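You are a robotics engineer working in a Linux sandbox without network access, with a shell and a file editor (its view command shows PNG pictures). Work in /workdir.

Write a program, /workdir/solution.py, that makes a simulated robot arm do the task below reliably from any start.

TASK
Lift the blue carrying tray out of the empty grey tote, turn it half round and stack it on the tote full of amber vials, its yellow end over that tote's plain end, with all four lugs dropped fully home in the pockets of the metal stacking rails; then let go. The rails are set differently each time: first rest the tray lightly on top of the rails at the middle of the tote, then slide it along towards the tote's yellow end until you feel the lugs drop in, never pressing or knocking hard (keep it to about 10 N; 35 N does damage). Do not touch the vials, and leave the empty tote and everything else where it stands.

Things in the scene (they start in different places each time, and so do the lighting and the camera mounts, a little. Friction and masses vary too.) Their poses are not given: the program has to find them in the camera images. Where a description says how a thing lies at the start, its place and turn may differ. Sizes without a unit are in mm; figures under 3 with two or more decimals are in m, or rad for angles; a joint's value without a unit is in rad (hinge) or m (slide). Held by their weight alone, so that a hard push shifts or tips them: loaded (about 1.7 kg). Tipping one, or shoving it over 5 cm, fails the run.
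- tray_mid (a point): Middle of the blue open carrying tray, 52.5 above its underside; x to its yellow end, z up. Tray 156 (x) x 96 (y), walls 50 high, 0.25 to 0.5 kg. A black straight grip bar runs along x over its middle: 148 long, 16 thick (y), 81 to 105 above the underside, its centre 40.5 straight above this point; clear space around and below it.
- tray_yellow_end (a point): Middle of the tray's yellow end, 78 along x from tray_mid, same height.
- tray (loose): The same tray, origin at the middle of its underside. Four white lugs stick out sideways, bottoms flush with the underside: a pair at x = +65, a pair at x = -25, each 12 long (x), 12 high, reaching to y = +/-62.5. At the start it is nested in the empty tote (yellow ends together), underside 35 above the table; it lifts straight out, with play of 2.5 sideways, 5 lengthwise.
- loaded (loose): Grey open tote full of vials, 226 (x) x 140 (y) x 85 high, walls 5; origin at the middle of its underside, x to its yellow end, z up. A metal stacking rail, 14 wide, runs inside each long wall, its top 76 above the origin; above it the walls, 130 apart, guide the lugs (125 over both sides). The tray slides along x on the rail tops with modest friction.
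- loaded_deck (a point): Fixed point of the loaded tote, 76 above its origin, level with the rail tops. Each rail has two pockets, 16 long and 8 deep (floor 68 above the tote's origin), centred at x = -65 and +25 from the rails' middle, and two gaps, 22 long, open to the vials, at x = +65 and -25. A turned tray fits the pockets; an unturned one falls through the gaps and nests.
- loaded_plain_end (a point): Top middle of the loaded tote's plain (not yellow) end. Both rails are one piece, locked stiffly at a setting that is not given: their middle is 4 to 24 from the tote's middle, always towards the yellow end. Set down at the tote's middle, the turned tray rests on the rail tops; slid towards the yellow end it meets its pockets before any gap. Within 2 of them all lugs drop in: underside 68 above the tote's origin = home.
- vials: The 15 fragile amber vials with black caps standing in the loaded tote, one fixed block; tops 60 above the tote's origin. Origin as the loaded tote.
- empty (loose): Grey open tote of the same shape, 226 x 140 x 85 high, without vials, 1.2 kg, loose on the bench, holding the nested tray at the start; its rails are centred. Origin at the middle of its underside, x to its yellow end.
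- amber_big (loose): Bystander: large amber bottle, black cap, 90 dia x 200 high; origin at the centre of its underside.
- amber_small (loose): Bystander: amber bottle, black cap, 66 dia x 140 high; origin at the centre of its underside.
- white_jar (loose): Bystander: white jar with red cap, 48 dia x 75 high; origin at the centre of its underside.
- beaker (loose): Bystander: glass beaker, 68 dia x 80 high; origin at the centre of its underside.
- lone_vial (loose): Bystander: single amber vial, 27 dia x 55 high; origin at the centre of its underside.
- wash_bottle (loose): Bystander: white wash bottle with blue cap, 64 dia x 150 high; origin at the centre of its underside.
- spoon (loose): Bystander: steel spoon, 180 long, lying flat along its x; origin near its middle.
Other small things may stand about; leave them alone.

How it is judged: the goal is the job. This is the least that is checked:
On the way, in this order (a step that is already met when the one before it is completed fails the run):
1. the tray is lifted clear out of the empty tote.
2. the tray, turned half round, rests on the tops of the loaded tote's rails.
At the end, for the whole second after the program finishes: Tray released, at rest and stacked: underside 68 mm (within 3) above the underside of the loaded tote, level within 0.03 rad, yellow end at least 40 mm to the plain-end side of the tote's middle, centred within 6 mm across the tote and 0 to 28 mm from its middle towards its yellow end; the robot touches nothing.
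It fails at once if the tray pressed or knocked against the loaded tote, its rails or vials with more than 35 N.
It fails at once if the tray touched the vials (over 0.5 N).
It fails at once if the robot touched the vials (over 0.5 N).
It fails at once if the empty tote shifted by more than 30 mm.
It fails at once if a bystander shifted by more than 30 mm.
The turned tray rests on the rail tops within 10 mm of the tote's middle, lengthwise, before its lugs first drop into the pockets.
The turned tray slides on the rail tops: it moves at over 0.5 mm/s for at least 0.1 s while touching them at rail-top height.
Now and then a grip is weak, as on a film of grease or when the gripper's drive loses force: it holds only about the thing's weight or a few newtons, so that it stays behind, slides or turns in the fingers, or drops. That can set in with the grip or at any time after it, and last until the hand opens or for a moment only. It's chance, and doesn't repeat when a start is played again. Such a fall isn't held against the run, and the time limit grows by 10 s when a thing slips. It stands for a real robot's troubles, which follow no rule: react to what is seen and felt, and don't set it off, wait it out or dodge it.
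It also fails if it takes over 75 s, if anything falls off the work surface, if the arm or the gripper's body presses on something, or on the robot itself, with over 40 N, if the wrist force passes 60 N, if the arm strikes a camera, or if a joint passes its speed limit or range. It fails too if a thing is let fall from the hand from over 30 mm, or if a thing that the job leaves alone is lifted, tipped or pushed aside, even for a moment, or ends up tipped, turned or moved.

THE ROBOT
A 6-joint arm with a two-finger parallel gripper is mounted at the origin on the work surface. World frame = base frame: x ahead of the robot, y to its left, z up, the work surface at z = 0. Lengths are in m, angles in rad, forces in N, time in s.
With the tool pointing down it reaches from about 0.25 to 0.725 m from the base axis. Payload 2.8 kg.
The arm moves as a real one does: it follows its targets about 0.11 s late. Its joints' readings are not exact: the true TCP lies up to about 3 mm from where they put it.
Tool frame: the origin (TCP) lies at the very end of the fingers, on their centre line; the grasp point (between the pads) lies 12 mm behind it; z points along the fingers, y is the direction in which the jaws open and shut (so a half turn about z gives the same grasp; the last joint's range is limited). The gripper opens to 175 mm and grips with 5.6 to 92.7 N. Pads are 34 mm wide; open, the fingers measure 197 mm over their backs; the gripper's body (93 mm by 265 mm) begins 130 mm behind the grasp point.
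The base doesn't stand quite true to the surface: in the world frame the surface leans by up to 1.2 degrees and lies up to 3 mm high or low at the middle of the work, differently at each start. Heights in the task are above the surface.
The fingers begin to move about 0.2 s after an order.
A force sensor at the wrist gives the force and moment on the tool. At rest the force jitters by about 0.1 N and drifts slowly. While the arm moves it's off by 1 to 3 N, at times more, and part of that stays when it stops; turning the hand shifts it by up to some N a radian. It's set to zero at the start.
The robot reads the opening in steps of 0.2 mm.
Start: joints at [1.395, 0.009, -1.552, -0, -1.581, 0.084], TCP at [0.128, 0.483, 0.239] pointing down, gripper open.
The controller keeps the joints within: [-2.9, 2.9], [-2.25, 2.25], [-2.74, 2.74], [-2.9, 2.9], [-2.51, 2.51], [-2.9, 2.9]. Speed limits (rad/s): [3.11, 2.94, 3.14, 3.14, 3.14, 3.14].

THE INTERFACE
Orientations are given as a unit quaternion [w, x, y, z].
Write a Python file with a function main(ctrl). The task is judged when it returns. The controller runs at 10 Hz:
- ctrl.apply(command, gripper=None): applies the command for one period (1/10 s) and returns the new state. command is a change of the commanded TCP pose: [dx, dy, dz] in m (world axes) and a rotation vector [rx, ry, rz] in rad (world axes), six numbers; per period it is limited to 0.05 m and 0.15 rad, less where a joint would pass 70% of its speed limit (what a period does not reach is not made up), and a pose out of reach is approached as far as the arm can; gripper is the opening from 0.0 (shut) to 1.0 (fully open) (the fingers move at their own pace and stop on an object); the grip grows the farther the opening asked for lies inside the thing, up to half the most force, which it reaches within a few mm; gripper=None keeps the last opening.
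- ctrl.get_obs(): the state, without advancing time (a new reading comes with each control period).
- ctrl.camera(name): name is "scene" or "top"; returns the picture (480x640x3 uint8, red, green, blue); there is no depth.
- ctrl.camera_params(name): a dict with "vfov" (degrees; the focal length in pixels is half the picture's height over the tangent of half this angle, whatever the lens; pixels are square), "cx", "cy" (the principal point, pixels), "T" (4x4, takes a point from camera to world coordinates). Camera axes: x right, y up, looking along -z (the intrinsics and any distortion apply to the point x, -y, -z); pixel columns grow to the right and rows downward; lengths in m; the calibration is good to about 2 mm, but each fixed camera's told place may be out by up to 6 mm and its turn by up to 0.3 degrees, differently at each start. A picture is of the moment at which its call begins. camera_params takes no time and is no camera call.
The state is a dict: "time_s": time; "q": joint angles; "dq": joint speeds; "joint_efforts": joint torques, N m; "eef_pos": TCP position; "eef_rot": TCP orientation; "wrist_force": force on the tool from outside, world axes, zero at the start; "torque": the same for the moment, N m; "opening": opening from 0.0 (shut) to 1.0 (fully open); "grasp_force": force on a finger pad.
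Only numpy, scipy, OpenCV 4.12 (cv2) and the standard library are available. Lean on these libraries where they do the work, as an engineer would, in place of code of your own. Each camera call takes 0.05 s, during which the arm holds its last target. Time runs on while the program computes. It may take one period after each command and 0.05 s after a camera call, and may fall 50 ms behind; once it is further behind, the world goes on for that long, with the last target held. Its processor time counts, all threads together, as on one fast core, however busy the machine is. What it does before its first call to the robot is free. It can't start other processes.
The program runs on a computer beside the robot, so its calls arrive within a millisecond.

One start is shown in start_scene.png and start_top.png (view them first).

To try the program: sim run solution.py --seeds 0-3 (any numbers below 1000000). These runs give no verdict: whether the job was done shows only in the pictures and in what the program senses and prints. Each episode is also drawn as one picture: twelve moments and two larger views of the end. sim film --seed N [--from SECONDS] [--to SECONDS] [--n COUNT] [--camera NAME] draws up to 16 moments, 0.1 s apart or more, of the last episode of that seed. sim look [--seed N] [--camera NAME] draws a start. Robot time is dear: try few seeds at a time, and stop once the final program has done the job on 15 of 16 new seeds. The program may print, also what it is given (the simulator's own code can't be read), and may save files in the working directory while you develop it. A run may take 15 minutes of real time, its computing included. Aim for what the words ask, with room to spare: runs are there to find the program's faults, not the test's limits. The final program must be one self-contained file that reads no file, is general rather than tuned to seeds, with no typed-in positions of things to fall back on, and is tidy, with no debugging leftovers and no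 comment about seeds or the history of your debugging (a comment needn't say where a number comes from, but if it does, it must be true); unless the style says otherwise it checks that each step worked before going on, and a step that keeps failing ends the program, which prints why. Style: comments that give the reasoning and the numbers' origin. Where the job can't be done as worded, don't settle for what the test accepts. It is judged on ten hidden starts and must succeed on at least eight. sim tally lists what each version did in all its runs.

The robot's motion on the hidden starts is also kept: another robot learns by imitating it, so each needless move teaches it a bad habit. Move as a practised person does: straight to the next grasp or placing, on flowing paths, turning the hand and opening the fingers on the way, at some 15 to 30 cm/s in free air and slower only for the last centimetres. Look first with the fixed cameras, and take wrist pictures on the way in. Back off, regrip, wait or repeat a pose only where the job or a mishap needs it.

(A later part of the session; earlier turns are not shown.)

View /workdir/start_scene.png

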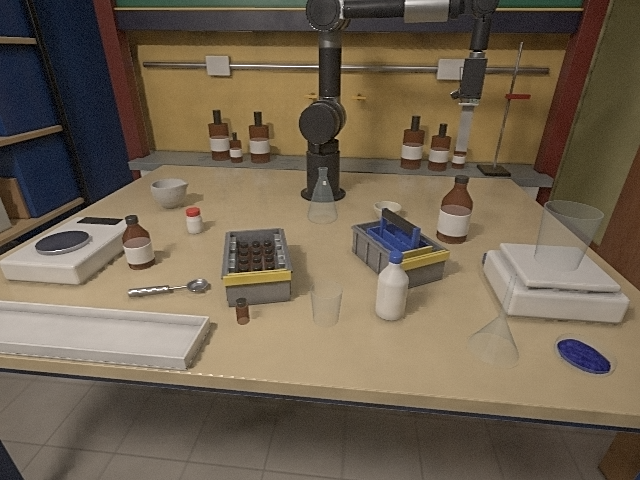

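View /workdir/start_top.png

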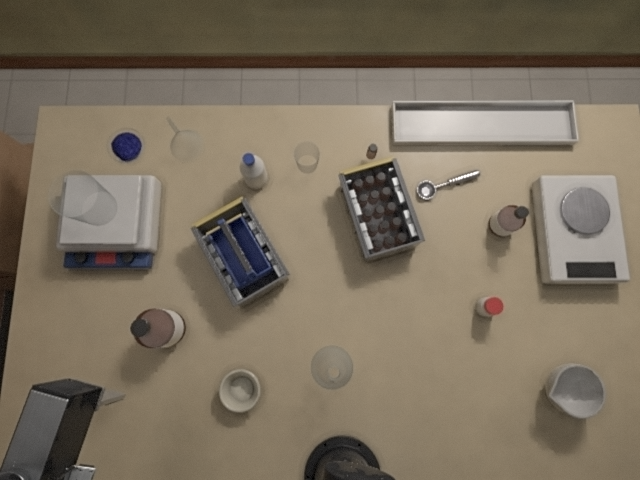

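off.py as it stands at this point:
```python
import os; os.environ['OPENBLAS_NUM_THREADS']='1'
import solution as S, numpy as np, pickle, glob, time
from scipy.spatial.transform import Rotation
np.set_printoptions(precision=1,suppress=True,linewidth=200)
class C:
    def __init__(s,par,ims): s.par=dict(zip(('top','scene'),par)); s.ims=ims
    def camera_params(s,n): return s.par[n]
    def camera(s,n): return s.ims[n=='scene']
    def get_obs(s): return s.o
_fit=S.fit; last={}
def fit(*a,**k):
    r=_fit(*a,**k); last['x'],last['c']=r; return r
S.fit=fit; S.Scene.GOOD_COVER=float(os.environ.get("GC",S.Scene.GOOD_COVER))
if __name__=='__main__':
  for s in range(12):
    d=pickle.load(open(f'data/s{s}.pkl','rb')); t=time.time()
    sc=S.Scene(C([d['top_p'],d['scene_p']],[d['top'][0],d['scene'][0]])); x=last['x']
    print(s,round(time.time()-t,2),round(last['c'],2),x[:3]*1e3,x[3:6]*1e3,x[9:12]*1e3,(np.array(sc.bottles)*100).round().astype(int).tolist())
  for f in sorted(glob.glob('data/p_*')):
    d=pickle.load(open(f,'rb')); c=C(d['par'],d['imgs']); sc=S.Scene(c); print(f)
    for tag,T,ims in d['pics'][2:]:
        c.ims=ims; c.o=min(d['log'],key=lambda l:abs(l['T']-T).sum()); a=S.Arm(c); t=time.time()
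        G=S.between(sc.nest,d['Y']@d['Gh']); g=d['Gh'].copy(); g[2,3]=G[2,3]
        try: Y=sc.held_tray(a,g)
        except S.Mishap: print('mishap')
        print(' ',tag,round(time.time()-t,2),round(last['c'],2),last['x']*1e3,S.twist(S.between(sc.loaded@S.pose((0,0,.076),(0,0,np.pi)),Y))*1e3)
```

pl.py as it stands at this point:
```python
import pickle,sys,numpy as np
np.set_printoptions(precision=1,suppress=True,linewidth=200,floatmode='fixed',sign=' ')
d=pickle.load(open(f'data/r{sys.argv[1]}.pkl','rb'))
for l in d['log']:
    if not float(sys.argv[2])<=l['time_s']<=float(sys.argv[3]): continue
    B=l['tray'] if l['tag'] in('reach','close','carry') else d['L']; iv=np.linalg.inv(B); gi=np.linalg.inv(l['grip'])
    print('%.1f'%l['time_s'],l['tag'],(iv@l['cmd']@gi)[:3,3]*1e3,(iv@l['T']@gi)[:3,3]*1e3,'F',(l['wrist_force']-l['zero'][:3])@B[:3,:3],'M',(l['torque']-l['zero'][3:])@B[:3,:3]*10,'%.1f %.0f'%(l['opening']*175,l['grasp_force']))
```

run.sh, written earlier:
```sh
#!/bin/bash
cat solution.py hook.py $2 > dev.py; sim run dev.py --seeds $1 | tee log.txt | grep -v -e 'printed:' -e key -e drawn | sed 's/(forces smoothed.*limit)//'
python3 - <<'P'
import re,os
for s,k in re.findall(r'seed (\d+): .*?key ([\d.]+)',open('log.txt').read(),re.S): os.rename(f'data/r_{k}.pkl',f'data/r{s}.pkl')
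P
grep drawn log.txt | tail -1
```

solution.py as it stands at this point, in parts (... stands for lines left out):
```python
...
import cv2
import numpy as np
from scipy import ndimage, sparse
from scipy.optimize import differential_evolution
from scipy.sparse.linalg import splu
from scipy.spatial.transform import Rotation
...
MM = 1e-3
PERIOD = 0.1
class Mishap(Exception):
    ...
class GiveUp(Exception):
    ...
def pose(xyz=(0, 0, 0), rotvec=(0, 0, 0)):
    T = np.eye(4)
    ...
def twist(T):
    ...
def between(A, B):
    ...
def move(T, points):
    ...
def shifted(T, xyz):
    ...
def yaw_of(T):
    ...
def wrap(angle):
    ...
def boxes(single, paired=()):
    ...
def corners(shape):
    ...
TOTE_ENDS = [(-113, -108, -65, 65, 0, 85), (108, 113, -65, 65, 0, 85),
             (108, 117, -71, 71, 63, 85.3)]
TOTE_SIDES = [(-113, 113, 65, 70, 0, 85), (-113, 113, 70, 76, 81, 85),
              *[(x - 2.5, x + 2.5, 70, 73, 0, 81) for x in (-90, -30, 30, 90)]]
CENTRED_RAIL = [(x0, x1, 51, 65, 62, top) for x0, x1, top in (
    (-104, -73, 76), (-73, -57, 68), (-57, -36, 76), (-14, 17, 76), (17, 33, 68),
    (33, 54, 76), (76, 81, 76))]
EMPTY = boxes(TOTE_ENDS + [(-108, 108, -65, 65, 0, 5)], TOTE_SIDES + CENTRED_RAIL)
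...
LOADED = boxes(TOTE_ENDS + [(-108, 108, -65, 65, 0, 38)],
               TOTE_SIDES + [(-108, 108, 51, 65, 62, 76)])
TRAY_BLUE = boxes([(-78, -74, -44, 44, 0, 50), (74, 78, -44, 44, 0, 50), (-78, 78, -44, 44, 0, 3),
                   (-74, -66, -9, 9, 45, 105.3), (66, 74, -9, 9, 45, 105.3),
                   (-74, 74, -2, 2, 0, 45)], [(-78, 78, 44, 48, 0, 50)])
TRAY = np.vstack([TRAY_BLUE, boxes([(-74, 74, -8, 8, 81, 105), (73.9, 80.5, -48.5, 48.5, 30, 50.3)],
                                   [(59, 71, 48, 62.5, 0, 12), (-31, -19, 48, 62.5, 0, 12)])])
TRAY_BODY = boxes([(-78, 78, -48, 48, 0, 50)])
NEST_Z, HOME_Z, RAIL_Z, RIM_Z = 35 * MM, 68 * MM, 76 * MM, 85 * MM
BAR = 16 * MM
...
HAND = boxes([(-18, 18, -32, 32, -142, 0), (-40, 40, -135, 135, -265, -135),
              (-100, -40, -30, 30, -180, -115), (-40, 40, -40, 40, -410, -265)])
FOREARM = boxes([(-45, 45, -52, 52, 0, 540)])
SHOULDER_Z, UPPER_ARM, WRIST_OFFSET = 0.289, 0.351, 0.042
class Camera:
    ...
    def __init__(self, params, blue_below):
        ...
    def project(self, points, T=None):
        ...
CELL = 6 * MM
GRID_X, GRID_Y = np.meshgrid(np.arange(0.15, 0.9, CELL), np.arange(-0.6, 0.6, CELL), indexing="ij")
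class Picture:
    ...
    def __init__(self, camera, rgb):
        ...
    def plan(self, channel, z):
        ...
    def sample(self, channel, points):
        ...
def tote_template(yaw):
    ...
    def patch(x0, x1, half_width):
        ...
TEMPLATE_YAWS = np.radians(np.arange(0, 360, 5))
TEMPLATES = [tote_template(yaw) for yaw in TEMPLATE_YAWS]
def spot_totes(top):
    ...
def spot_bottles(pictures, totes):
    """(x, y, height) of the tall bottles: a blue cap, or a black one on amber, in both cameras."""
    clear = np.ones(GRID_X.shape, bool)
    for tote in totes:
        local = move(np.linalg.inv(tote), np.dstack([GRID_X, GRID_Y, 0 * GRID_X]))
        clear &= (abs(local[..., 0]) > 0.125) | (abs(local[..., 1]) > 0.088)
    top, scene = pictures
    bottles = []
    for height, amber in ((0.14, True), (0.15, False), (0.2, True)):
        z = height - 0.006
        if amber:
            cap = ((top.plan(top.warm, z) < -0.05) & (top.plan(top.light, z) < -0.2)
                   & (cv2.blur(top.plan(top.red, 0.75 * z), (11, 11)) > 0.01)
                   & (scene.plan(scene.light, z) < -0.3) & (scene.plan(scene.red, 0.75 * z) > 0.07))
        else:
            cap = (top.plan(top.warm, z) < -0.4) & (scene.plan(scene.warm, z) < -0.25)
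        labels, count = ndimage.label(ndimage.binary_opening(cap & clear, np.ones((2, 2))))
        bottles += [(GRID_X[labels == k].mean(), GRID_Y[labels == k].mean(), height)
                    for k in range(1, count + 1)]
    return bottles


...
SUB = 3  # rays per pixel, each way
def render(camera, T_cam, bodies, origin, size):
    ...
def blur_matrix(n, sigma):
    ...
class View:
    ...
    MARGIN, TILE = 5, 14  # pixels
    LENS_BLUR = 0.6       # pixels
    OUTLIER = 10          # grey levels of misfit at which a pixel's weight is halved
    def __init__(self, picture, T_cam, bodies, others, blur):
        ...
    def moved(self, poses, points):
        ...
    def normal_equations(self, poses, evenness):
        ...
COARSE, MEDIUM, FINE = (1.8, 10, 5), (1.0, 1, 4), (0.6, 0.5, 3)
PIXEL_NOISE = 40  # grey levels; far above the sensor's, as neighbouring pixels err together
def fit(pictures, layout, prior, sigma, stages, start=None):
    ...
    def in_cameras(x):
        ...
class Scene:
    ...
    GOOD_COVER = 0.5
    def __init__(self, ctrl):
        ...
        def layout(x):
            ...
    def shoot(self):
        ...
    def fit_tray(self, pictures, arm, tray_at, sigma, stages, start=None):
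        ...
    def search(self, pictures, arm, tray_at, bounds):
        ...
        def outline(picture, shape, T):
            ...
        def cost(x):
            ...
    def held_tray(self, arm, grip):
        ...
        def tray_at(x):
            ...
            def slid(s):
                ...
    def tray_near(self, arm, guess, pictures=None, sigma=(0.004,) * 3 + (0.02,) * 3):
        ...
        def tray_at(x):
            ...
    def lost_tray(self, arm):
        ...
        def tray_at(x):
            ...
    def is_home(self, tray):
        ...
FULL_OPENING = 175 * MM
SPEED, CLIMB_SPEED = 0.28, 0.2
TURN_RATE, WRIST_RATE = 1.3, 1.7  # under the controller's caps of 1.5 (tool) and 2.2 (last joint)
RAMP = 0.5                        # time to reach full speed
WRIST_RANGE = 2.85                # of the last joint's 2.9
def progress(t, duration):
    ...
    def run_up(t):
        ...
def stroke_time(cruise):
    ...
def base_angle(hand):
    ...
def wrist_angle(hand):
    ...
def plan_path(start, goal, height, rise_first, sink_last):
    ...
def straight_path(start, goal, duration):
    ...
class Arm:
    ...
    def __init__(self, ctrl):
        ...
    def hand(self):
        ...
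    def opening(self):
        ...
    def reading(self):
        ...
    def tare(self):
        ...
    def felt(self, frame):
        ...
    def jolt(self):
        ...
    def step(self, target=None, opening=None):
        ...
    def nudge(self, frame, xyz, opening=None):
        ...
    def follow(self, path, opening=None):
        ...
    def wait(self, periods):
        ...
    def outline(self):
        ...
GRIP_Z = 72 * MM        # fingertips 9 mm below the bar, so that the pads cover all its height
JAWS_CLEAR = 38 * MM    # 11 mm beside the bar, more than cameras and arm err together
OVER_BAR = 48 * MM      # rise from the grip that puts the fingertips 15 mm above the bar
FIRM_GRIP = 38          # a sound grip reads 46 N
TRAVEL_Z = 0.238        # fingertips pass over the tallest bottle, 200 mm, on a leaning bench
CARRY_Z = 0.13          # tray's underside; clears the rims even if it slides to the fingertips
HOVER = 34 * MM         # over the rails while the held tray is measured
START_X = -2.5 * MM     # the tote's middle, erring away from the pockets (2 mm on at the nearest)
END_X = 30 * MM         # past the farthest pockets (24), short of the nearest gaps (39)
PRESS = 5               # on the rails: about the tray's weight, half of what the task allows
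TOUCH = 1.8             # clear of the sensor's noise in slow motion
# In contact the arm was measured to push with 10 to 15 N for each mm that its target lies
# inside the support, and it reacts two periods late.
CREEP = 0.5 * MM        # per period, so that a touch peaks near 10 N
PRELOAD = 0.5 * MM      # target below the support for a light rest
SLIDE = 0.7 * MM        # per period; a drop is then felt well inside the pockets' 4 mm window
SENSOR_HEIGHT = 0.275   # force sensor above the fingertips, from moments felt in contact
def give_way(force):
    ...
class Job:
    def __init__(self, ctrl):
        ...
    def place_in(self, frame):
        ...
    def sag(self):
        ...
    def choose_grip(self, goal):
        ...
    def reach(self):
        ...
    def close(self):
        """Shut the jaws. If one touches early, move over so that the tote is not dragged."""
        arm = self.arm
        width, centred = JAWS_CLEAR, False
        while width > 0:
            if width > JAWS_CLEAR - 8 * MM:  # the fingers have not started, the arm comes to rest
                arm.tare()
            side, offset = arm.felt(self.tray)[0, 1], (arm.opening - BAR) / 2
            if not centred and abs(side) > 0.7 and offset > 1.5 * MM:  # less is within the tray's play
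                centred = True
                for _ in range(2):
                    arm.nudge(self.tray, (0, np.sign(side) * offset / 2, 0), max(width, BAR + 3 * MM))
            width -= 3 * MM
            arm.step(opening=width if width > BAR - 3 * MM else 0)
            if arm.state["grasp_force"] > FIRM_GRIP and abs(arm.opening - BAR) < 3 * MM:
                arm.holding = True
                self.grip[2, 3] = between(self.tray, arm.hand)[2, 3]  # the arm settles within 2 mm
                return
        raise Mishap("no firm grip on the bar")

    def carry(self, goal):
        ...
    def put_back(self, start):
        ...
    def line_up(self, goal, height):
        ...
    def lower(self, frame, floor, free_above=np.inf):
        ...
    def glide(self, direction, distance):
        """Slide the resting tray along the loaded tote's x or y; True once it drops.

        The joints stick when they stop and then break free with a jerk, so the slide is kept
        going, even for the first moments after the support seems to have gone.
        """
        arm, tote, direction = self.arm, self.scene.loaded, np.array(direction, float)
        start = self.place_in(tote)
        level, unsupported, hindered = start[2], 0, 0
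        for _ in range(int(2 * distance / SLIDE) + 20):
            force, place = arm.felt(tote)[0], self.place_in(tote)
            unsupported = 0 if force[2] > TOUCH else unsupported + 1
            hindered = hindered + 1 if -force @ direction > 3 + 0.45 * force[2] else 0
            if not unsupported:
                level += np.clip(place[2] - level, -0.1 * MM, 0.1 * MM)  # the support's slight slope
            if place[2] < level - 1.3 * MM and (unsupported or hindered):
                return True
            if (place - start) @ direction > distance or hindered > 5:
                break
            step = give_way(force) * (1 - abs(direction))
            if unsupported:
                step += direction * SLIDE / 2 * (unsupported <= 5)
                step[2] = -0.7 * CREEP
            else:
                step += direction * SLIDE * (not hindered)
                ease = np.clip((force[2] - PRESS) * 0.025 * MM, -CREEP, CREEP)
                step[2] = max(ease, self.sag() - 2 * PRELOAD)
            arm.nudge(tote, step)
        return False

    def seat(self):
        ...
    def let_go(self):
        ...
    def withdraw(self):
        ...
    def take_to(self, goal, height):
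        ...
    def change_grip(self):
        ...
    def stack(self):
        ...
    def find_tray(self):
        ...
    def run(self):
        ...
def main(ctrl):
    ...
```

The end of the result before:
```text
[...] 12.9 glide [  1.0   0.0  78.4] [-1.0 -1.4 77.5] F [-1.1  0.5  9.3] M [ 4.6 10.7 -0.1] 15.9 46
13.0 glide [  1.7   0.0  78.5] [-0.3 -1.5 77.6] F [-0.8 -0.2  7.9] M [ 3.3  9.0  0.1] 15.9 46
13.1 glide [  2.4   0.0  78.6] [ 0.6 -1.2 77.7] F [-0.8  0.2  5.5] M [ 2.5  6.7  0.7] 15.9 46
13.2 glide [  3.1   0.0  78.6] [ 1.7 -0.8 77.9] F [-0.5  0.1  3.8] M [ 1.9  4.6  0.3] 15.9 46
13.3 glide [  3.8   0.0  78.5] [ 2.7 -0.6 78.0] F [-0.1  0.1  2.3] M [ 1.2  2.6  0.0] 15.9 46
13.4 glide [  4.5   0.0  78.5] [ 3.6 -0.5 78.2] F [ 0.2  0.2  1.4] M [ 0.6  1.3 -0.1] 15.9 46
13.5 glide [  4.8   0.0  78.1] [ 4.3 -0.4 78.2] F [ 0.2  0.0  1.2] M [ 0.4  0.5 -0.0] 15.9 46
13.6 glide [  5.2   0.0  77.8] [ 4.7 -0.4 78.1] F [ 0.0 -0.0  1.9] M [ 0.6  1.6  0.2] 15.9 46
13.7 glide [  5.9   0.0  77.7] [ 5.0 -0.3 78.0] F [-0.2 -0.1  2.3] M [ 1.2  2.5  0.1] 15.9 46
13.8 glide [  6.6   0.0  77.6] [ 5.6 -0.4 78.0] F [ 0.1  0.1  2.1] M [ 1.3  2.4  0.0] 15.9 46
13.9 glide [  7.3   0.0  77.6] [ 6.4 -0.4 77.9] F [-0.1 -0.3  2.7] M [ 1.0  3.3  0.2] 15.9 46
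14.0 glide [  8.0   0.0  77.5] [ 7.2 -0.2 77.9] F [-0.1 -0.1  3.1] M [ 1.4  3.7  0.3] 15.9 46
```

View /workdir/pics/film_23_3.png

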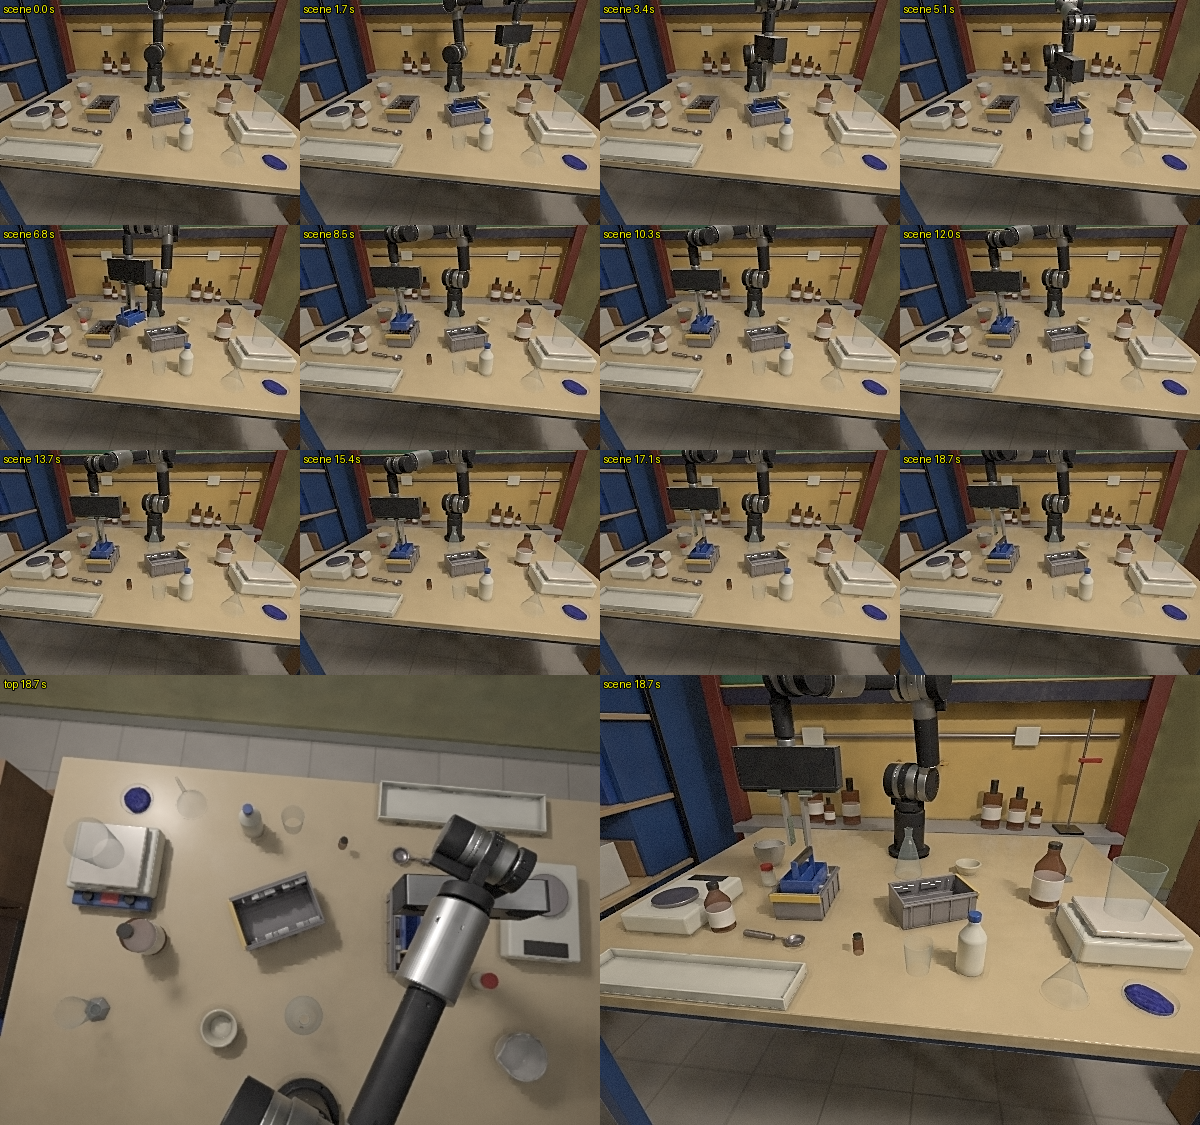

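```bash
cd /workdir; python3 - <<'E'
s=open('solution.py').read()
s=s.replace("(cv2.blur(top.plan(top.red, 0.75 * z), (11, 11)) > 0.01)","(ndimage.maximum_filter(top.plan(top.red, 0.75 * z), 13) > 0.06)")
s=s.replace("START_X = -2.5 * MM     # the tote's middle, erring away from the pockets (2 mm on at the nearest)","START_X = -4 * MM       # the tote's middle, erring away from the pockets, which can begin at +2")
s=s.replace("        for _ in range(int(2 * distance / SLIDE) + 20):","        for k in range(int(2 * distance / SLIDE) + 20):")
s=s.replace('''            arm.nudge(tote, step)
        return False''','''            if k < 2:  # the elbow must reverse to slide outwards; until it does, the tray is pressed
                step[2] += 0.6 * MM * direction[0]
            arm.nudge(tote, step)
        return False''')
open('solution.py','w').write(s)
E
python3 off.py | head -12 | cut -d']' -f4-; ./run.sh 2-7
cat > ana.py <<'E'
from off import *
import sys
for s in sys.argv[1:]:
    d=pickle.load(open(f'data/r{s}.pkl','rb')); sc=S.Scene(C(d['par'],[d['pics'][0][3],d['pics'][1][3]])); top=sc.shoot()[0]
    xs=np.arange(-70,100,1.); best=[]
    pr=sum(top.sample(top.light,S.move(sc.loaded,np.c_[xs,0*xs+y,0*xs+76]*1e-3)) for y in(-58,-55,55,58))
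    ms=np.arange(2,27,.25)
    def pat(u): return 1-np.clip(11.5-abs(u+25),0,1)-np.clip(11.5-abs(u-65),0,1)-.3*np.clip(8.5-abs(u-25),0,1)-.3*np.clip(8.5-abs(u+65),0,1)-np.clip(u-81,0,1)
    from scipy.ndimage import gaussian_filter1d as g
    cc=[np.corrcoef(g(pat(xs-m),2),pr)[0,1] for m in ms]; m=ms[np.argmax(cc)]
    G=[l for l in d['log'] if l['tag']=='glide']; P=np.array([S.between(d['L'],l['T']@np.linalg.inv(l['grip']))[:3,3]*1e3 for l in G]); F=np.array([(l['wrist_force']-l['zero'][:3])[2] for l in G])
    k=np.flatnonzero(F>1.8)[-1]; print(s,'m',m,round(max(cc),2),'edge',P[k].round(1),'xerr %.1f'%(m-2-P[k,0]-.3),'F',F[:k+1].round().astype(int).tolist())
E
python3 ana.py 0 1 2 3 4 5 6 7
```

```text
 [[61, -42, 14], [79, 26, 15], [38, 47, 20]]
 [[27, 35, 14], [63, -40, 14], [79, 31, 15], [28, 34, 20]]
 [[37, 42, 14], [62, -42, 14], [78, 26, 15], [37, 40, 20]]
 [[23, 55, 14], [68, -46, 14], [78, 22, 15], [42, 47, 20], [48, 45, 20]]
 [[22, 59, 14], [41, 58, 14], [59, -44, 14], [75, 31, 15], [41, 54, 20], [48, 51, 20]]
 [[18, 57, 14], [24, 55, 14], [66, -44, 14], [74, 25, 15], [43, 49, 20], [49, 47, 20]]
 [[39, 44, 14], [64, -46, 14], [80, 24, 15], [39, 41, 20]]
 [[63, -46, 14], [78, 24, 15], [39, 46, 20]]
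 [[66, -45, 14], [73, 22, 15], [20, 54, 20], [41, 43, 20]]
 [[62, -44, 14], [76, 23, 15], [42, 45, 20], [48, 44, 20]]
 [[62, -46, 14], [82, 27, 15], [41, 44, 20]]
 [[38, 49, 14], [62, -45, 14], [76, 25, 15], [17, 57, 20], [38, 46, 20]]
seed 2: ran (19.87 s, 0.97 s of it while the program computed)
  peaks : {'wrist_N': 7.39, 'joint_speed': 0.24}
    9.0 carry top 132
    9.2 held_tray [ 2.1 -1.6  0.1 -0.2  2.8 -0.4] 0.90
    13.1 lower [-3.6  0.  74.4]
    16.1 glide (True, array([12.5, -0.3, 72.7]))
    17.2 lower [13.5 -0.1 66.6]
    18.6 tray_near [ 0.4  0.5 -0.3  5.9 -7.1 -2. ] 0.87 [-13.2   0.6  66.2   6.   -6.1  -2.1]
    the tray is stacked
    maxF close[0.7 1.4 4.1] lower[1.2 1.  6.7] glide[ 2.   1.8 10. ] mingrip 46
seed 3: ran (18.97 s, 0.97 s of it while the program computed)
  peaks : {'wrist_N': 6.2, 'joint_speed': 0.44}
    7.9 carry top 129
    8.1 held_tray [1.3 1.3 0.2 0.3 1.9 0.4] 0.84
    11.9 lower [-3.8  0.4 75.2]
    15.1 glide (True, array([14.2,  0.7, 73.8]))
    16.3 lower [15.1  0.4 67.3]
    17.7 tray_near [ 0.3  0.5 -0.4 10.1  2.6 -2.8] 0.86 [-14.8   0.1  66.9  10.    4.   -2.9]
    the tray is stacked
    maxF close[0.6 2.4 1.3] lower[1.9 1.  8.2] glide[2.2 0.6 7.8] mingrip 46
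seed 4: ran (21.37 s, 1.07 s of it while the program computed)
  peaks : {'wrist_N': 11.53, 'joint_speed': 0.26}
    10.0 carry top 131
    10.2 held_tray [ 3.7  0.8  2.   0.5  3.6 -1.1] 0.86
    13.7 lower [-3.7  0.4 76.7]
    17.6 glide (True, array([19. , -0.5, 75. ]))
    18.7 lower [20.2  0.4 68.7]
    20.1 tray_near [ 0.2  0.3  1.3 13.8 -6.9 -0.1] 0.82 [-20.   -0.1  70.   13.8  -5.2  -0.1]
    the tray is stacked
    maxF close[ 0.5  5.4 11.5] lower[0.8 0.7 5.4] glide[1.8 0.6 8. ] mingrip 46
seed 5: ran (19.9 s, 1.1 s of it while the program computed)
  peaks : {'wrist_N': 9.79, 'joint_speed': 0.19}
    8.0 carry top 134
    8.2 held_tray [ 1.4 -1.   1.   0.5  0.5  0.8] 0.86
    11.5 lower [-3.9 -0.2 77.5]
    16.0 glide (True, array([23.7,  0.3, 75.7]))
    17.2 lower [24.6  0.2 69.3]
    18.6 tray_near [ 1.3  0.1  0.   2.2 -7.9 -4.8] 0.86 [-23.3  -0.1  69.3   2.   -7.   -4.8]
    the tray is stacked
    maxF close[0.2 0.7 0.9] lower[ 2.3  0.6 10.2] glide[2.8 0.7 9.9] mingrip 46
seed 6: ran (20.86 s, 0.96 s of it while the program computed)
  peaks : {'wrist_N': 8.1, 'joint_speed': 0.26}
    9.2 carry top 130
    9.4 held_tray [ 2.9  0.1  0.1 -0.  -2.3  0.4] 0.88
    12.6 lower [-3.6  0.  77.9]
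    17.1 glide (True, array([23.4, -0.2, 76. ]))
    18.2 lower [24.3 -0.  69.7]
    19.6 tray_near [-0.4 -0.5 -0.3 -4.3  2.6  0.4] 0.80 [-24.6  -0.5  69.4  -4.2   3.4   0.4]
    the tray is stacked
    maxF close[0.2 0.5 0.7] lower[0.5 0.8 6.1] glide[2.  1.  9.7] mingrip 46
seed 7: ran (19.09 s, 0.99 s of it while the program computed)
  peaks : {'wrist_N': 6.33, 'joint_speed': 0.44}
    8.3 carry top 135
    8.5 held_tray [ 2.4 -1.4  0.8  0.2  2.2  0.2] 0.86
    10.8 lower [-3.8  0.3 82.6]
    12.2 glide (False, array([-3.8, -4.5, 82.3]))
    15.2 glide (True, array([11.5, -3.5, 81.1]))
    16.4 lower [12.5 -3.8 74.5]
    17.8 tray_near [-1.1 -0.5 -5.9  8.3 -3.5 -0.2] 0.88 [-13.6   3.3  68.6   8.3  -1.7  -0.2]
    the tray is stacked
    maxF close[0.4 1.4 1.4] lower[0.9 1.5 6.4] seat[0.1 0.4 3.9] glide[ 2.   5.5 11.3] mingrip 46
6 run
seed 7 drawn, picture: /workdir/pics/film_29_7.png
0 m 4.25 0.98 edge [ 2.2  0.7 78.5] xerr -0.2 F [4, 8, 8, 6, 5, 4, 2]
1 m 20.5 0.97 edge [15.2  0.1 77.5] xerr 3.0 F [6, 12, 11, 11, 9, 8, 6, 4, 2, 1, 1, 2, 2, 2, 3, 3, 4, 4, 4, 4, 4, 4, 5, 5, 5, 5, 5]
2 m 17.75 0.98 edge [10.   0.1 74.3] xerr 5.5 F [7, 10, 7, 5, 3, 1, 0, 0, 1, 2, 4, 4, 5, 6, 6, 7, 7, 7, 7, 7, 7, 6, 6]
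3 m 16.0 0.96 edge [12.   0.3 75.2] xerr 1.7 F [6, 7, 3, 1, 1, 1, 0, 1, 4, 4, 5, 6, 7, 7, 8, 8, 7, 7, 7, 7, 6, 5, 5, 4, 3, 3]
4 m 19.5 0.96 edge [16.8  0.4 76.6] xerr 0.4 F [5, 7, 3, 1, 1, 0, 1, 1, 3, 4, 5, 6, 7, 7, 8, 8, 8, 8, 7, 7, 6, 6, 4, 4, 4, 3, 3, 3, 3, 3, 3, 3, 4]
5 m 24.25 0.95 edge [21.3 -0.  77.3] xerr 0.6 F [8, 10, 8, 4, 2, 0, 0, 0, 0, 2, 3, 3, 5, 6, 6, 7, 7, 8, 8, 8, 7, 7, 7, 6, 6, 5, 5, 4, 4, 3, 3, 3, 3, 3, 4, 3, 4, 4, 3]
6 m 22.75 0.94 edge [21.  -0.  77.6] xerr -0.6 F [7, 10, 8, 6, 3, 1, 0, 0, 1, 2, 4, 5, 6, 7, 7, 8, 8, 8, 8, 7, 7, 6, 6, 5, 5, 4, 4, 4, 3, 3, 3, 3, 3, 4, 4, 4, 4, 4, 4]
7 m 13.25 0.97 edge [ 9.2 -3.7 82.4] xerr 1.7 F [4, 6, 11, 10, 9, 8, 5, 4, 5, 5, 5, 5, 5, 2, 0, 0, 0, 1, 1, 1, 1, 2, 4, 4, 6, 7, 7, 7, 7, 7, 7, 7, 6, 6, 5, 5, 4]
```

```bash
cd /workdir; python3 pl.py 4 5 7.6 | grep -v reach;python3 pl.py 7 7.8 12.4
```

```text
5.5 close [ 0.0 -0.0  0.8] [-0.0 -0.4  2.2] F [ 0.1  0.0  0.7] M [ 0.1 -0.1  0.1] 38.1 0
5.6 close [ 0.0 -0.0  0.8] [-0.0 -0.4  2.1] F [ 0.3 -0.1  0.4] M [-0.2  0.1  0.0] 38.1 0
5.7 close [ 0.0 -0.0  0.8] [ 0.0 -0.3  1.9] F [ 0.0  0.0  0.0] M [ 0.0 -0.0  0.1] 35.4 0
5.8 close [ 0.0 -0.0  0.8] [ 0.0 -0.1  1.6] F [ 0.0  0.0 -0.2] M [ 0.2  0.1 -0.0] 32.5 0
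5.9 close [ 0.0 -0.0  0.8] [ 0.0 -0.0  1.5] F [-0.0  0.2 -0.2] M [ 0.2  0.1 -0.0] 29.4 0
6.0 close [ 0.0 -0.0  0.8] [ 0.0 -0.0  1.5] F [ 0.0  0.1 -0.1] M [ 0.0  0.1 -0.0] 26.5 0
6.1 close [ 0.0 -0.0  0.8] [ 0.0 -0.0  1.5] F [-0.0 -0.0 -0.2] M [ 0.1 -0.0 -0.1] 23.4 0
6.2 close [ 0.0 -0.0  0.8] [ 0.0 -0.3  1.5] F [-0.5 -0.8 -0.1] M [-1.9  0.7 -0.1] 20.5 0
6.3 close [-0.0 -1.1  0.8] [ 0.2 -1.4  1.4] F [ 0.1 -5.4  5.2] M [-15.3  -1.1   0.5] 17.6 3
6.4 close [ 0.0 -2.2  0.8] [ 0.2 -1.5  1.3] F [-0.0  3.9 11.5] M [10.5 -0.9  1.0] 15.7 46
6.5 close [ 0.0 -2.2  0.8] [ 0.2 -1.8 -0.1] F [-0.3  0.3 -0.4] M [ 0.2  0.2  0.2] 18.6 0
6.6 close [ 0.0 -2.2  0.8] [ 0.2 -2.0 -0.4] F [-0.3  0.2 -0.3] M [-0.1 -0.1  0.2] 18.9 0
6.7 close [ 0.0 -2.2  0.8] [ 0.2 -1.9  0.0] F [-0.4 -0.0 -2.6] M [ 0.0  0.1 -0.2] 15.7 46
6.8 carry [-0.0 -2.2  1.4] [ 0.2 -1.8  0.3] F [-0.3  0.0 -3.1] M [-0.0  0.1  0.1] 15.7 46
6.9 carry [-0.0 -2.2  5.7] [ 0.2 -1.6  1.4] F [-0.1 -0.3 -3.6] M [-0.0  0.2 -0.0] 15.7 46
7.0 carry [-0.0 -2.1 15.8] [ 0.3 -1.1  4.9] F [-0.2 -1.7 -5.1] M [-3.9  0.5  0.3] 15.7 46
7.1 carry [-0.1 -2.0 31.6] [ 0.4 -1.1 14.8] F [-0.2 -1.4 -5.8] M [-4.8  0.1  0.4] 15.7 46
7.2 carry [-0.1 -1.8 50.8] [ 0.3 -1.3 31.8] F [-0.3 -0.7 -3.9] M [-1.4  0.1  0.1] 15.7 46
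7.3 carry [-0.1 -1.6 69.6] [ 0.3 -1.6 51.5] F [ 0.1 -0.6 -2.8] M [ 0.0  0.1  0.0] 15.7 46
7.4 carry [ 1.1 -0.7 84.6] [ 0.2 -1.9 70.2] F [-0.6 -0.1 -2.4] M [-0.3  0.1 -0.0] 15.7 46
7.5 carry [  7.3   3.4  93.6] [ 0.7 -0.9 84.7] F [-1.7 -0.5 -1.3] M [-1.0  1.9 -0.1] 15.7 46
7.6 carry [ 20.5  12.0  97.1] [  6.5   2.9  93.9] F [-2.4 -0.8 -1.6] M [-1.7  2.8 -0.1] 15.7 46
7.9 carry [ 285.2 -498.0   80.3] [ 280.8 -491.9   92.8] F [ 3.6 -3.7 -4.0] M [-2.7 -0.8 -0.1] 15.9 46
8.0 carry [ 285.6 -498.7   75.5] [ 285.2 -496.6   84.7] F [ 4.8 -3.6 -3.4] M [-1.7 -2.2 -0.1] 15.9 46
8.1 carry [ 285.6 -498.7   75.0] [ 285.1 -497.3   78.5] F [ 3.6 -2.4 -4.5] M [-0.5 -0.6 -0.1] 15.9 46
8.2 carry [ 285.6 -498.7   75.0] [ 285.2 -497.2   77.0] F [ 3.6 -2.5 -4.0] M [-0.4 -0.7 -0.2] 15.9 46
8.3 carry [ 285.6 -498.7   75.0] [ 285.6 -497.2   76.9] F [ 3.8 -2.3 -3.4] M [ 0.0 -0.8 -0.2] 15.9 46
8.6 line_up [ -6.2   1.8 110.1] [ -6.0   2.5 111.5] F [ 2.7 -3.7 -3.1] M [-0.7 -0.5 -0.1] 15.9 46
8.7 line_up [ -5.8   1.5 106.5] [ -5.7   2.2 110.5] F [ 2.6 -3.8 -2.8] M [-0.6 -0.3 -0.2] 15.9 46
8.8 line_up [-5.1  0.9 99.9] [ -5.2   1.9 106.9] F [ 2.3 -3.5 -2.4] M [-0.6 -0.7 -0.1] 15.9 46
8.9 line_up [-4.4  0.4 93.3] [ -4.8   1.4 100.3] F [ 2.9 -3.6 -3.6] M [-0.6 -0.6  0.0] 15.9 46
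9.0 line_up [-4.1  0.1 89.6] [-4.7  1.0 93.6] F [ 2.6 -3.1 -4.1] M [-0.4 -0.5  0.1] 15.9 46
9.1 line_up [-4.0 -0.0 89.0] [-4.5  0.8 89.8] F [ 2.6 -3.4 -4.5] M [-0.6 -0.7 -0.1] 15.9 46
9.2 line_up [-4.0 -0.0 89.0] [-4.1  0.6 89.2] F [ 2.8 -3.3 -3.2] M [-0.8 -1.0 -0.1] 15.9 46
9.3 lower [-4.0 -0.0 88.5] [-3.9  0.6 89.1] F [ 0.9  0.1 -5.3] M [ 1.1 -3.7 -0.0] 15.9 46
9.4 lower [-4.0 -0.0 88.0] [-3.7  0.5 89.0] F [-0.2 -0.1  0.4] M [ 0.1 -0.0 -0.2] 15.9 46
9.5 lower [-4.0 -0.0 87.5] [-3.7  0.5 88.6] F [-0.2 -0.3  0.8] M [-0.1  0.1 -0.0] 15.9 46
9.6 lower [-4.0 -0.0 87.0] [-3.8  0.5 88.1] F [-0.3  0.0  0.5] M [ 0.0  0.1  0.0] 15.9 46
9.7 lower [-4.0 -0.0 86.5] [-3.8  0.5 87.7] F [-0.4 -0.2  0.8] M [-0.1 -0.0  0.0] 15.9 46
9.8 lower [-4.0 -0.0 86.0] [-3.7  0.5 87.3] F [-0.2 -0.2  0.5] M [ 0.1  0.0  0.0] 15.9 46
9.9 lower [-4.0 -0.0 85.5] [-3.7  0.5 86.9] F [-0.1 -0.3  0.9] M [-0.0  0.1 -0.0] 15.9 46
10.0 lower [-4.0 -0.0 85.0] [-3.7  0.5 86.4] F [-0.1 -0.2  0.7] M [ 0.1 -0.0 -0.2] 15.9 46
10.1 lower [-4.0 -0.0 84.5] [-3.8  0.5 85.7] F [-0.1 -0.3  0.7] M [-0.0  0.2 -0.1] 15.9 46
10.2 lower [-4.0 -0.0 84.0] [-3.8  0.5 85.1] F [-0.3 -0.3  0.6] M [-0.1  0.0 -0.0] 15.9 46
10.3 lower [-4.0 -0.0 83.5] [-3.8  0.5 84.6] F [-0.3  0.1  0.5] M [-0.1  0.1 -0.1] 15.9 46
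10.4 lower [-4.0 -0.0 83.0] [-3.8  0.5 84.1] F [-0.3 -0.4  0.6] M [ 0.0 -0.0 -0.0] 15.9 46
10.5 lower [-4.0 -0.0 82.5] [-3.8  0.4 83.6] F [-0.2 -0.1  0.5] M [ 0.0  0.1  0.0] 15.9 46
10.6 lower [-4.0 -0.0 82.0] [-3.8  0.4 83.1] F [-0.1  0.0  0.6] M [-0.0  0.2  0.1] 15.9 46
10.7 lower [-4.0 -0.0 81.5] [-3.8  0.4 82.6] F [ 0.1 -0.7  3.0] M [-0.4  0.8  0.0] 15.9 46
10.8 lower [-4.0 -0.0 82.1] [-3.8  0.3 82.6] F [ 0.1 -0.4  4.1] M [ 1.4  2.1  0.0] 15.9 46
10.9 seat [-4.0 -0.0 82.1] [-3.8  0.3 82.6] F [-0.1 -0.4  3.9] M [ 1.3  2.1 -0.1] 15.9 46
11.0 glide [-4.0 -0.7 82.1] [-3.8  0.3 82.6] F [ 0.1 -0.3  4.0] M [ 1.5  2.0 -0.2] 15.9 46
11.1 glide [-4.0 -1.4 82.1] [-3.8  0.3 82.5] F [ 1.9 -0.3  6.1] M [ 3.4 -2.2 -0.9] 15.9 46
11.2 glide [-4.0 -2.1 82.1] [-4.0 -0.2 82.2] F [  1.0   2.5  11.3] M [12.5  1.0 -1.1] 15.9 46
11.3 glide [-4.0 -2.8 82.3] [-4.1 -1.0 82.2] F [-0.2  1.9  9.8] M [12.3  4.8 -0.7] 15.9 46
11.4 glide [-4.0 -3.5 82.4] [-4.0 -1.7 82.2] F [-0.0  2.0  8.9] M [11.8  5.2 -0.8] 15.9 46
11.5 glide [-4.0 -4.2 82.5] [-3.9 -2.6 82.3] F [-0.0  0.8  7.6] M [ 7.8  5.1 -0.2] 15.9 46
11.6 glide [-4.0 -4.9 82.6] [-3.8 -3.4 82.3] F [ 0.0  3.9  5.1] M [18.5  3.7 -0.4] 15.9 46
11.7 glide [-4.0 -5.6 82.6] [-3.8 -3.8 82.3] F [ 0.1  4.8  4.0] M [20.3  2.3 -0.4] 15.9 46
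11.8 glide [-4.0 -5.6 82.5] [-3.8 -4.4 82.3] F [ 0.4  5.1  4.5] M [20.9  2.3 -0.2] 15.9 46
11.9 glide [-4.0 -5.6 82.5] [-3.8 -4.5 82.3] F [ 0.0  5.4  4.5] M [21.2  2.1 -0.1] 15.9 46
12.0 glide [-4.0 -5.6 82.5] [-3.8 -4.5 82.3] F [ 0.2  5.5  4.6] M [21.3  2.3 -0.1] 15.9 46
12.1 glide [-4.0 -5.6 82.5] [-3.8 -4.5 82.3] F [ 0.2  5.4  4.7] M [21.5  2.2 -0.1] 15.9 46
12.2 glide [-4.0 -5.6 82.5] [-3.8 -4.5 82.3] F [ 0.2  5.3  4.7] M [21.2  2.3 -0.1] 15.9 46
12.3 glide [-3.3 -5.3 83.1] [-3.8 -4.5 82.3] F [-0.1  4.9  2.0] M [20.2  2.6 -0.0] 15.9 46
12.4 glide [-2.6 -5.1 83.6] [-3.8 -4.5 82.4] F [-1.0  4.1  0.3] M [16.4  3.3 -0.0] 15.9 46
```

```bash
cd /workdir; python3 - <<'E'
s=open('solution.py').read()
a=s.index("        width, centred = JAWS_CLEAR, False"); b=s.index('            if arm.state["grasp_force"] > FIRM_GRIP and abs')
s=s[:a]+'''        width, centred = JAWS_CLEAR, False
        while width > 0:
            if width > JAWS_CLEAR - 8 * MM:  # the fingers have not started, the arm comes to rest
                arm.tare()
            side, offset = arm.felt(self.tray)[0, 1], (arm.opening - BAR) / 2
            if not centred and abs(side) > 0.7 and offset > 1.5 * MM:  # less is within the tray's play
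                centred = True
                for _ in range(2):  # the jaws keep their last order meanwhile
                    arm.nudge(self.tray, (0, np.sign(side) * offset / 2, 0))
            width -= (3 if width > BAR + 6 * MM else 2) * MM
            arm.step(opening=width if width > BAR - 3 * MM else 0)
'''+s[b:]
open('solution.py','w').write(s)
E
cat > drop.py <<'E'

_ap={'n':0,'k':0}
def _apply(s,cmd,g=None):
    j=JOB[0]; key=int(LOG['par'][0]['T'][2,3]*1e5)
    if j and j.arm.holding and _ap['n']==0:
        a,b,h=j.scene.nest[:2,3],j.scene.loaded[:2,3],j.arm.hand[:2,3]
        if np.linalg.norm(h-a)/np.linalg.norm(b-a)>FRAC[key%len(FRAC)]: _ap['n']=1; print('DROP',FRAC[key%len(FRAC)])
    if 0<_ap['n']<4:
        _ap['n']+=1; g=0.115 if _ap['n']<4 else 0
    return s.c.apply(cmd,g)
Spy.apply=_apply
FRAC=[.02,.15,.3,.5,.75,.9]
_wrap(Scene,'lost_tray',lambda s,r:twist(r)*1e3)
E
./run.sh 4-9 drop.py
```

```text
seed 4: ran (30.67 s, 1.57 s of it while the program computed)
  peaks : {'wrist_N': 5.89, 'joint_speed': 0.26}
    DROP 0.5
    mishap: the tray slipped out of the fingers
    9.6 tray_near [  0.3   3.9  -7.7  33.1  -2.7 -24.8] 0.00 None
    12.8 tray_near [  1.9   7.7  -5.9 138.3 -45.4 -26.1] 0.81 [ -47.7  147.3    1.5   -4.6   -4.5 -223.9]
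    12.8 lost_tray [ 461.3  136.7    2.6   17.7   -4.5 2658.4]
    19.2 carry top 131
    19.5 held_tray [-0.   0.8  0.9  0.5  3.6 -0.6] 0.86
    22.8 lower [-3.8  0.4 77.6]
    26.9 glide (True, array([20.4, -0.5, 75.8]))
    28.0 lower [21.6  0.4 69.5]
    29.4 tray_near [ 0.3  0.3  0.7 12.4 -7.4  0.2] 0.81 [-21.3  -0.1  70.2  12.1  -5.6   0.4]
    the tray is stacked
    maxF close[0.4 4.2 3.1] lower[2.  0.7 4.5] glide[2.1 0.4 8.3] mingrip 0
seed 5: ran (29.12 s, 1.62 s of it while the program computed)
  peaks : {'wrist_N': 6.58, 'joint_speed': 0.23}
    DROP 0.15
    mishap: the tray slipped out of the fingers
    7.1 tray_near [  3.4   1.6  -8.8   8.1   4.7 -11.2] 0.00 None
    10.3 tray_near [  4.2  -3.   -3.9 -37.9 -47.6  60.8] 0.85 [  78.7 -327.9    0.5  -17.2   -7.   606.4]
    10.3 lost_tray [  521.8   105.1     0.1    -1.8    48.8 -2664.9]
    17.3 carry top 134
    17.5 held_tray [ 1.  -0.4  0.6  1.2  6.   1.1] 0.87
    20.7 lower [-3.9 -0.4 77.9]
    25.3 glide (True, array([24.2,  0.1, 76.1]))
    26.4 lower [25.2 -0.  69.8]
    27.8 tray_near [ 1.5 -0.1 -0.4  2.  -9.9 -4.5] 0.87 [-23.8  -0.1  69.4   2.2  -9.2  -4.6]
    the tray is stacked
    maxF close[0.4 1.  1.1] lower[0.9 0.4 5.9] glide[2.  0.6 9.1] mingrip 0
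seed 6: ran (24.53 s, 1.63 s of it while the program computed)
  peaks : {'wrist_N': 17.86, 'joint_speed': 0.44}
    DROP 0.9
    mishap: the tray slipped out of the fingers
    10.0 tray_near [ 0.2 -0.5 -6.1  0.7  8.9 17. ] 0.00 None
    13.5 tray_near [  0.9  -1.5   8.1  61.8 -49.5 -31.1] 0.75 [   -0.3     1.1    67.4   353.5    93.3 -3092.8]
    13.5 lost_tray [570.  248.8  67.2 -51.1 239.1 -45.2]
    21.7 carry top 130
    22.1 held_tray [52.2  0.7  9.1  0.2 84.6  0.1] 0.59
    stopped: the tray bumped into something
    maxF close[1.9 3.4 6.2] mingrip 0
seed 7: ran (30.92 s, 1.62 s of it while the program computed)
  peaks : {'wrist_N': 6.29, 'joint_speed': 0.44}
    mishap: the grip went weak while lifting
    6.1 tray_near [ 0.3  0.9 -0.3  1.7 -4.5  1.7] 0.87 [  84.2 -570.2   35.4    3.9    0.6 2763.9]
    DROP 0.5
    mishap: the tray slipped out of the fingers
    10.5 tray_near [  0.6  -2.5  -0.9  -3.1 -19.6  -1.5] 0.00 None
    13.7 tray_near [   1.1   -4.4   -1.7 -143.     2.9  -33.4] 0.80 [   3.6 -172.5    2.9  -15.2   52.7  633.9]
    13.7 lost_tray [  547.2   -97.8     1.9    81.8    33.6 -2671.4]
    20.4 carry top 135
    20.6 held_tray [  5.1  -1.6  -1.6   0.4 -21.1   1.2] 0.85
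    24.0 lower [-3.8  0.2 77.3]
    27.1 glide (True, array([13.3,  0.7, 75.6]))
    28.2 lower [14.5  0.3 69.4]
    29.6 tray_near [ 1.2 -0.6 -1.   5.4  0.6 -2.4] 0.86 [-13.2  -0.9  68.3   5.5   2.1  -2.5]
    the tray is stacked
    maxF close[0.2 1.7 1.8] lower[1.6 1.  6.7] glide[1.8 0.5 7.1] mingrip 0
seed 8: ran (28.97 s, 1.87 s of it while the program computed)
  peaks : {'wrist_N': 7.05, 'joint_speed': 0.33}
    DROP 0.3
    mishap: the tray slipped out of the fingers
    9.5 tray_near [  1.    1.5   3.3   7.5  -8.5 -16.8] 0.00 None
    12.8 tray_near [  4.2  -2.4   5.1  36.5 -18.4  -6. ] 0.65 [ -107.9   328.1    51.2  -307.5   456.  -2051.2]
    12.8 lost_tray [ 671.   -67.8   50.  -376.7 -295.2 1193.5]
    mishap: no firm grip on the bar
    18.4 tray_near [  0.5  -3.    1.3  23.3 -17.1 -27.7] 0.54 [ -109.9   328.8    53.7  -318.7   419.2 -2077.8]
    mishap: no firm grip on the bar
    21.2 tray_near [  2.2  -0.3   1.5  14.5  -3.7 -12.1] 0.51 [ -110.8   326.7    55.3  -317.1   400.7 -2090.9]
    mishap: no firm grip on the bar
    25.1 tray_near [ -0.6  -1.    0.6  18.9 -13.2 -13.9] 0.51 [ -111.    327.6    56.2  -323.2   371.7 -2103.9]
    mishap: no firm grip on the bar
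    27.7 tray_near [ 2.  -0.3 -0.1  5.6 -3.6 -4.4] 0.51 [ -112.3   326.1    56.4  -324.7   363.2 -2108.1]
    stopped: the tray is still not home after five tries
    maxF close[0.8 1.6 0.7] mingrip 0
seed 9: ran (27.47 s, 1.38 s of it while the program computed)
  peaks : {'wrist_N': 6.51, 'joint_speed': 0.24}
    DROP 0.75
    mishap: the tray slipped out of the fingers
    8.1 tray_near [  5.7  -0.6   4.    5.6 -11.    1. ] 0.00 None
    11.6 tray_near [  7.1   3.4  -0.7 112.7  57.   -6.5] 0.83 [  4.9   2.6  78.  -23.3 -19.1   0.3]
    11.6 lost_tray [  604.8  -119.4    76.5   -34.1    36.4 -2976.5]
    16.6 carry top 129
    16.8 held_tray [11.2 -0.7 -5.3  0.6  6.2 -0.5] 0.89
    20.9 lower [-3.5  0.1 73.7]
    23.6 glide (True, array([11. ,  0.3, 71.7]))
    24.8 lower [11.9  0.3 65.4]
    26.2 tray_near [ 0.2 -0.7 -0.2  0.8 -7.6 -2.8] 0.87 [-11.7  -1.   65.1   0.8  -5.9  -2.8]
    the tray is stacked
    maxF close[0.3 1.2 1.9] lower[0.6 0.7 5. ] glide[1.4 0.9 5.5] mingrip 0
6 run
seed 9 drawn, picture: /workdir/pics/film_35_9.png
```

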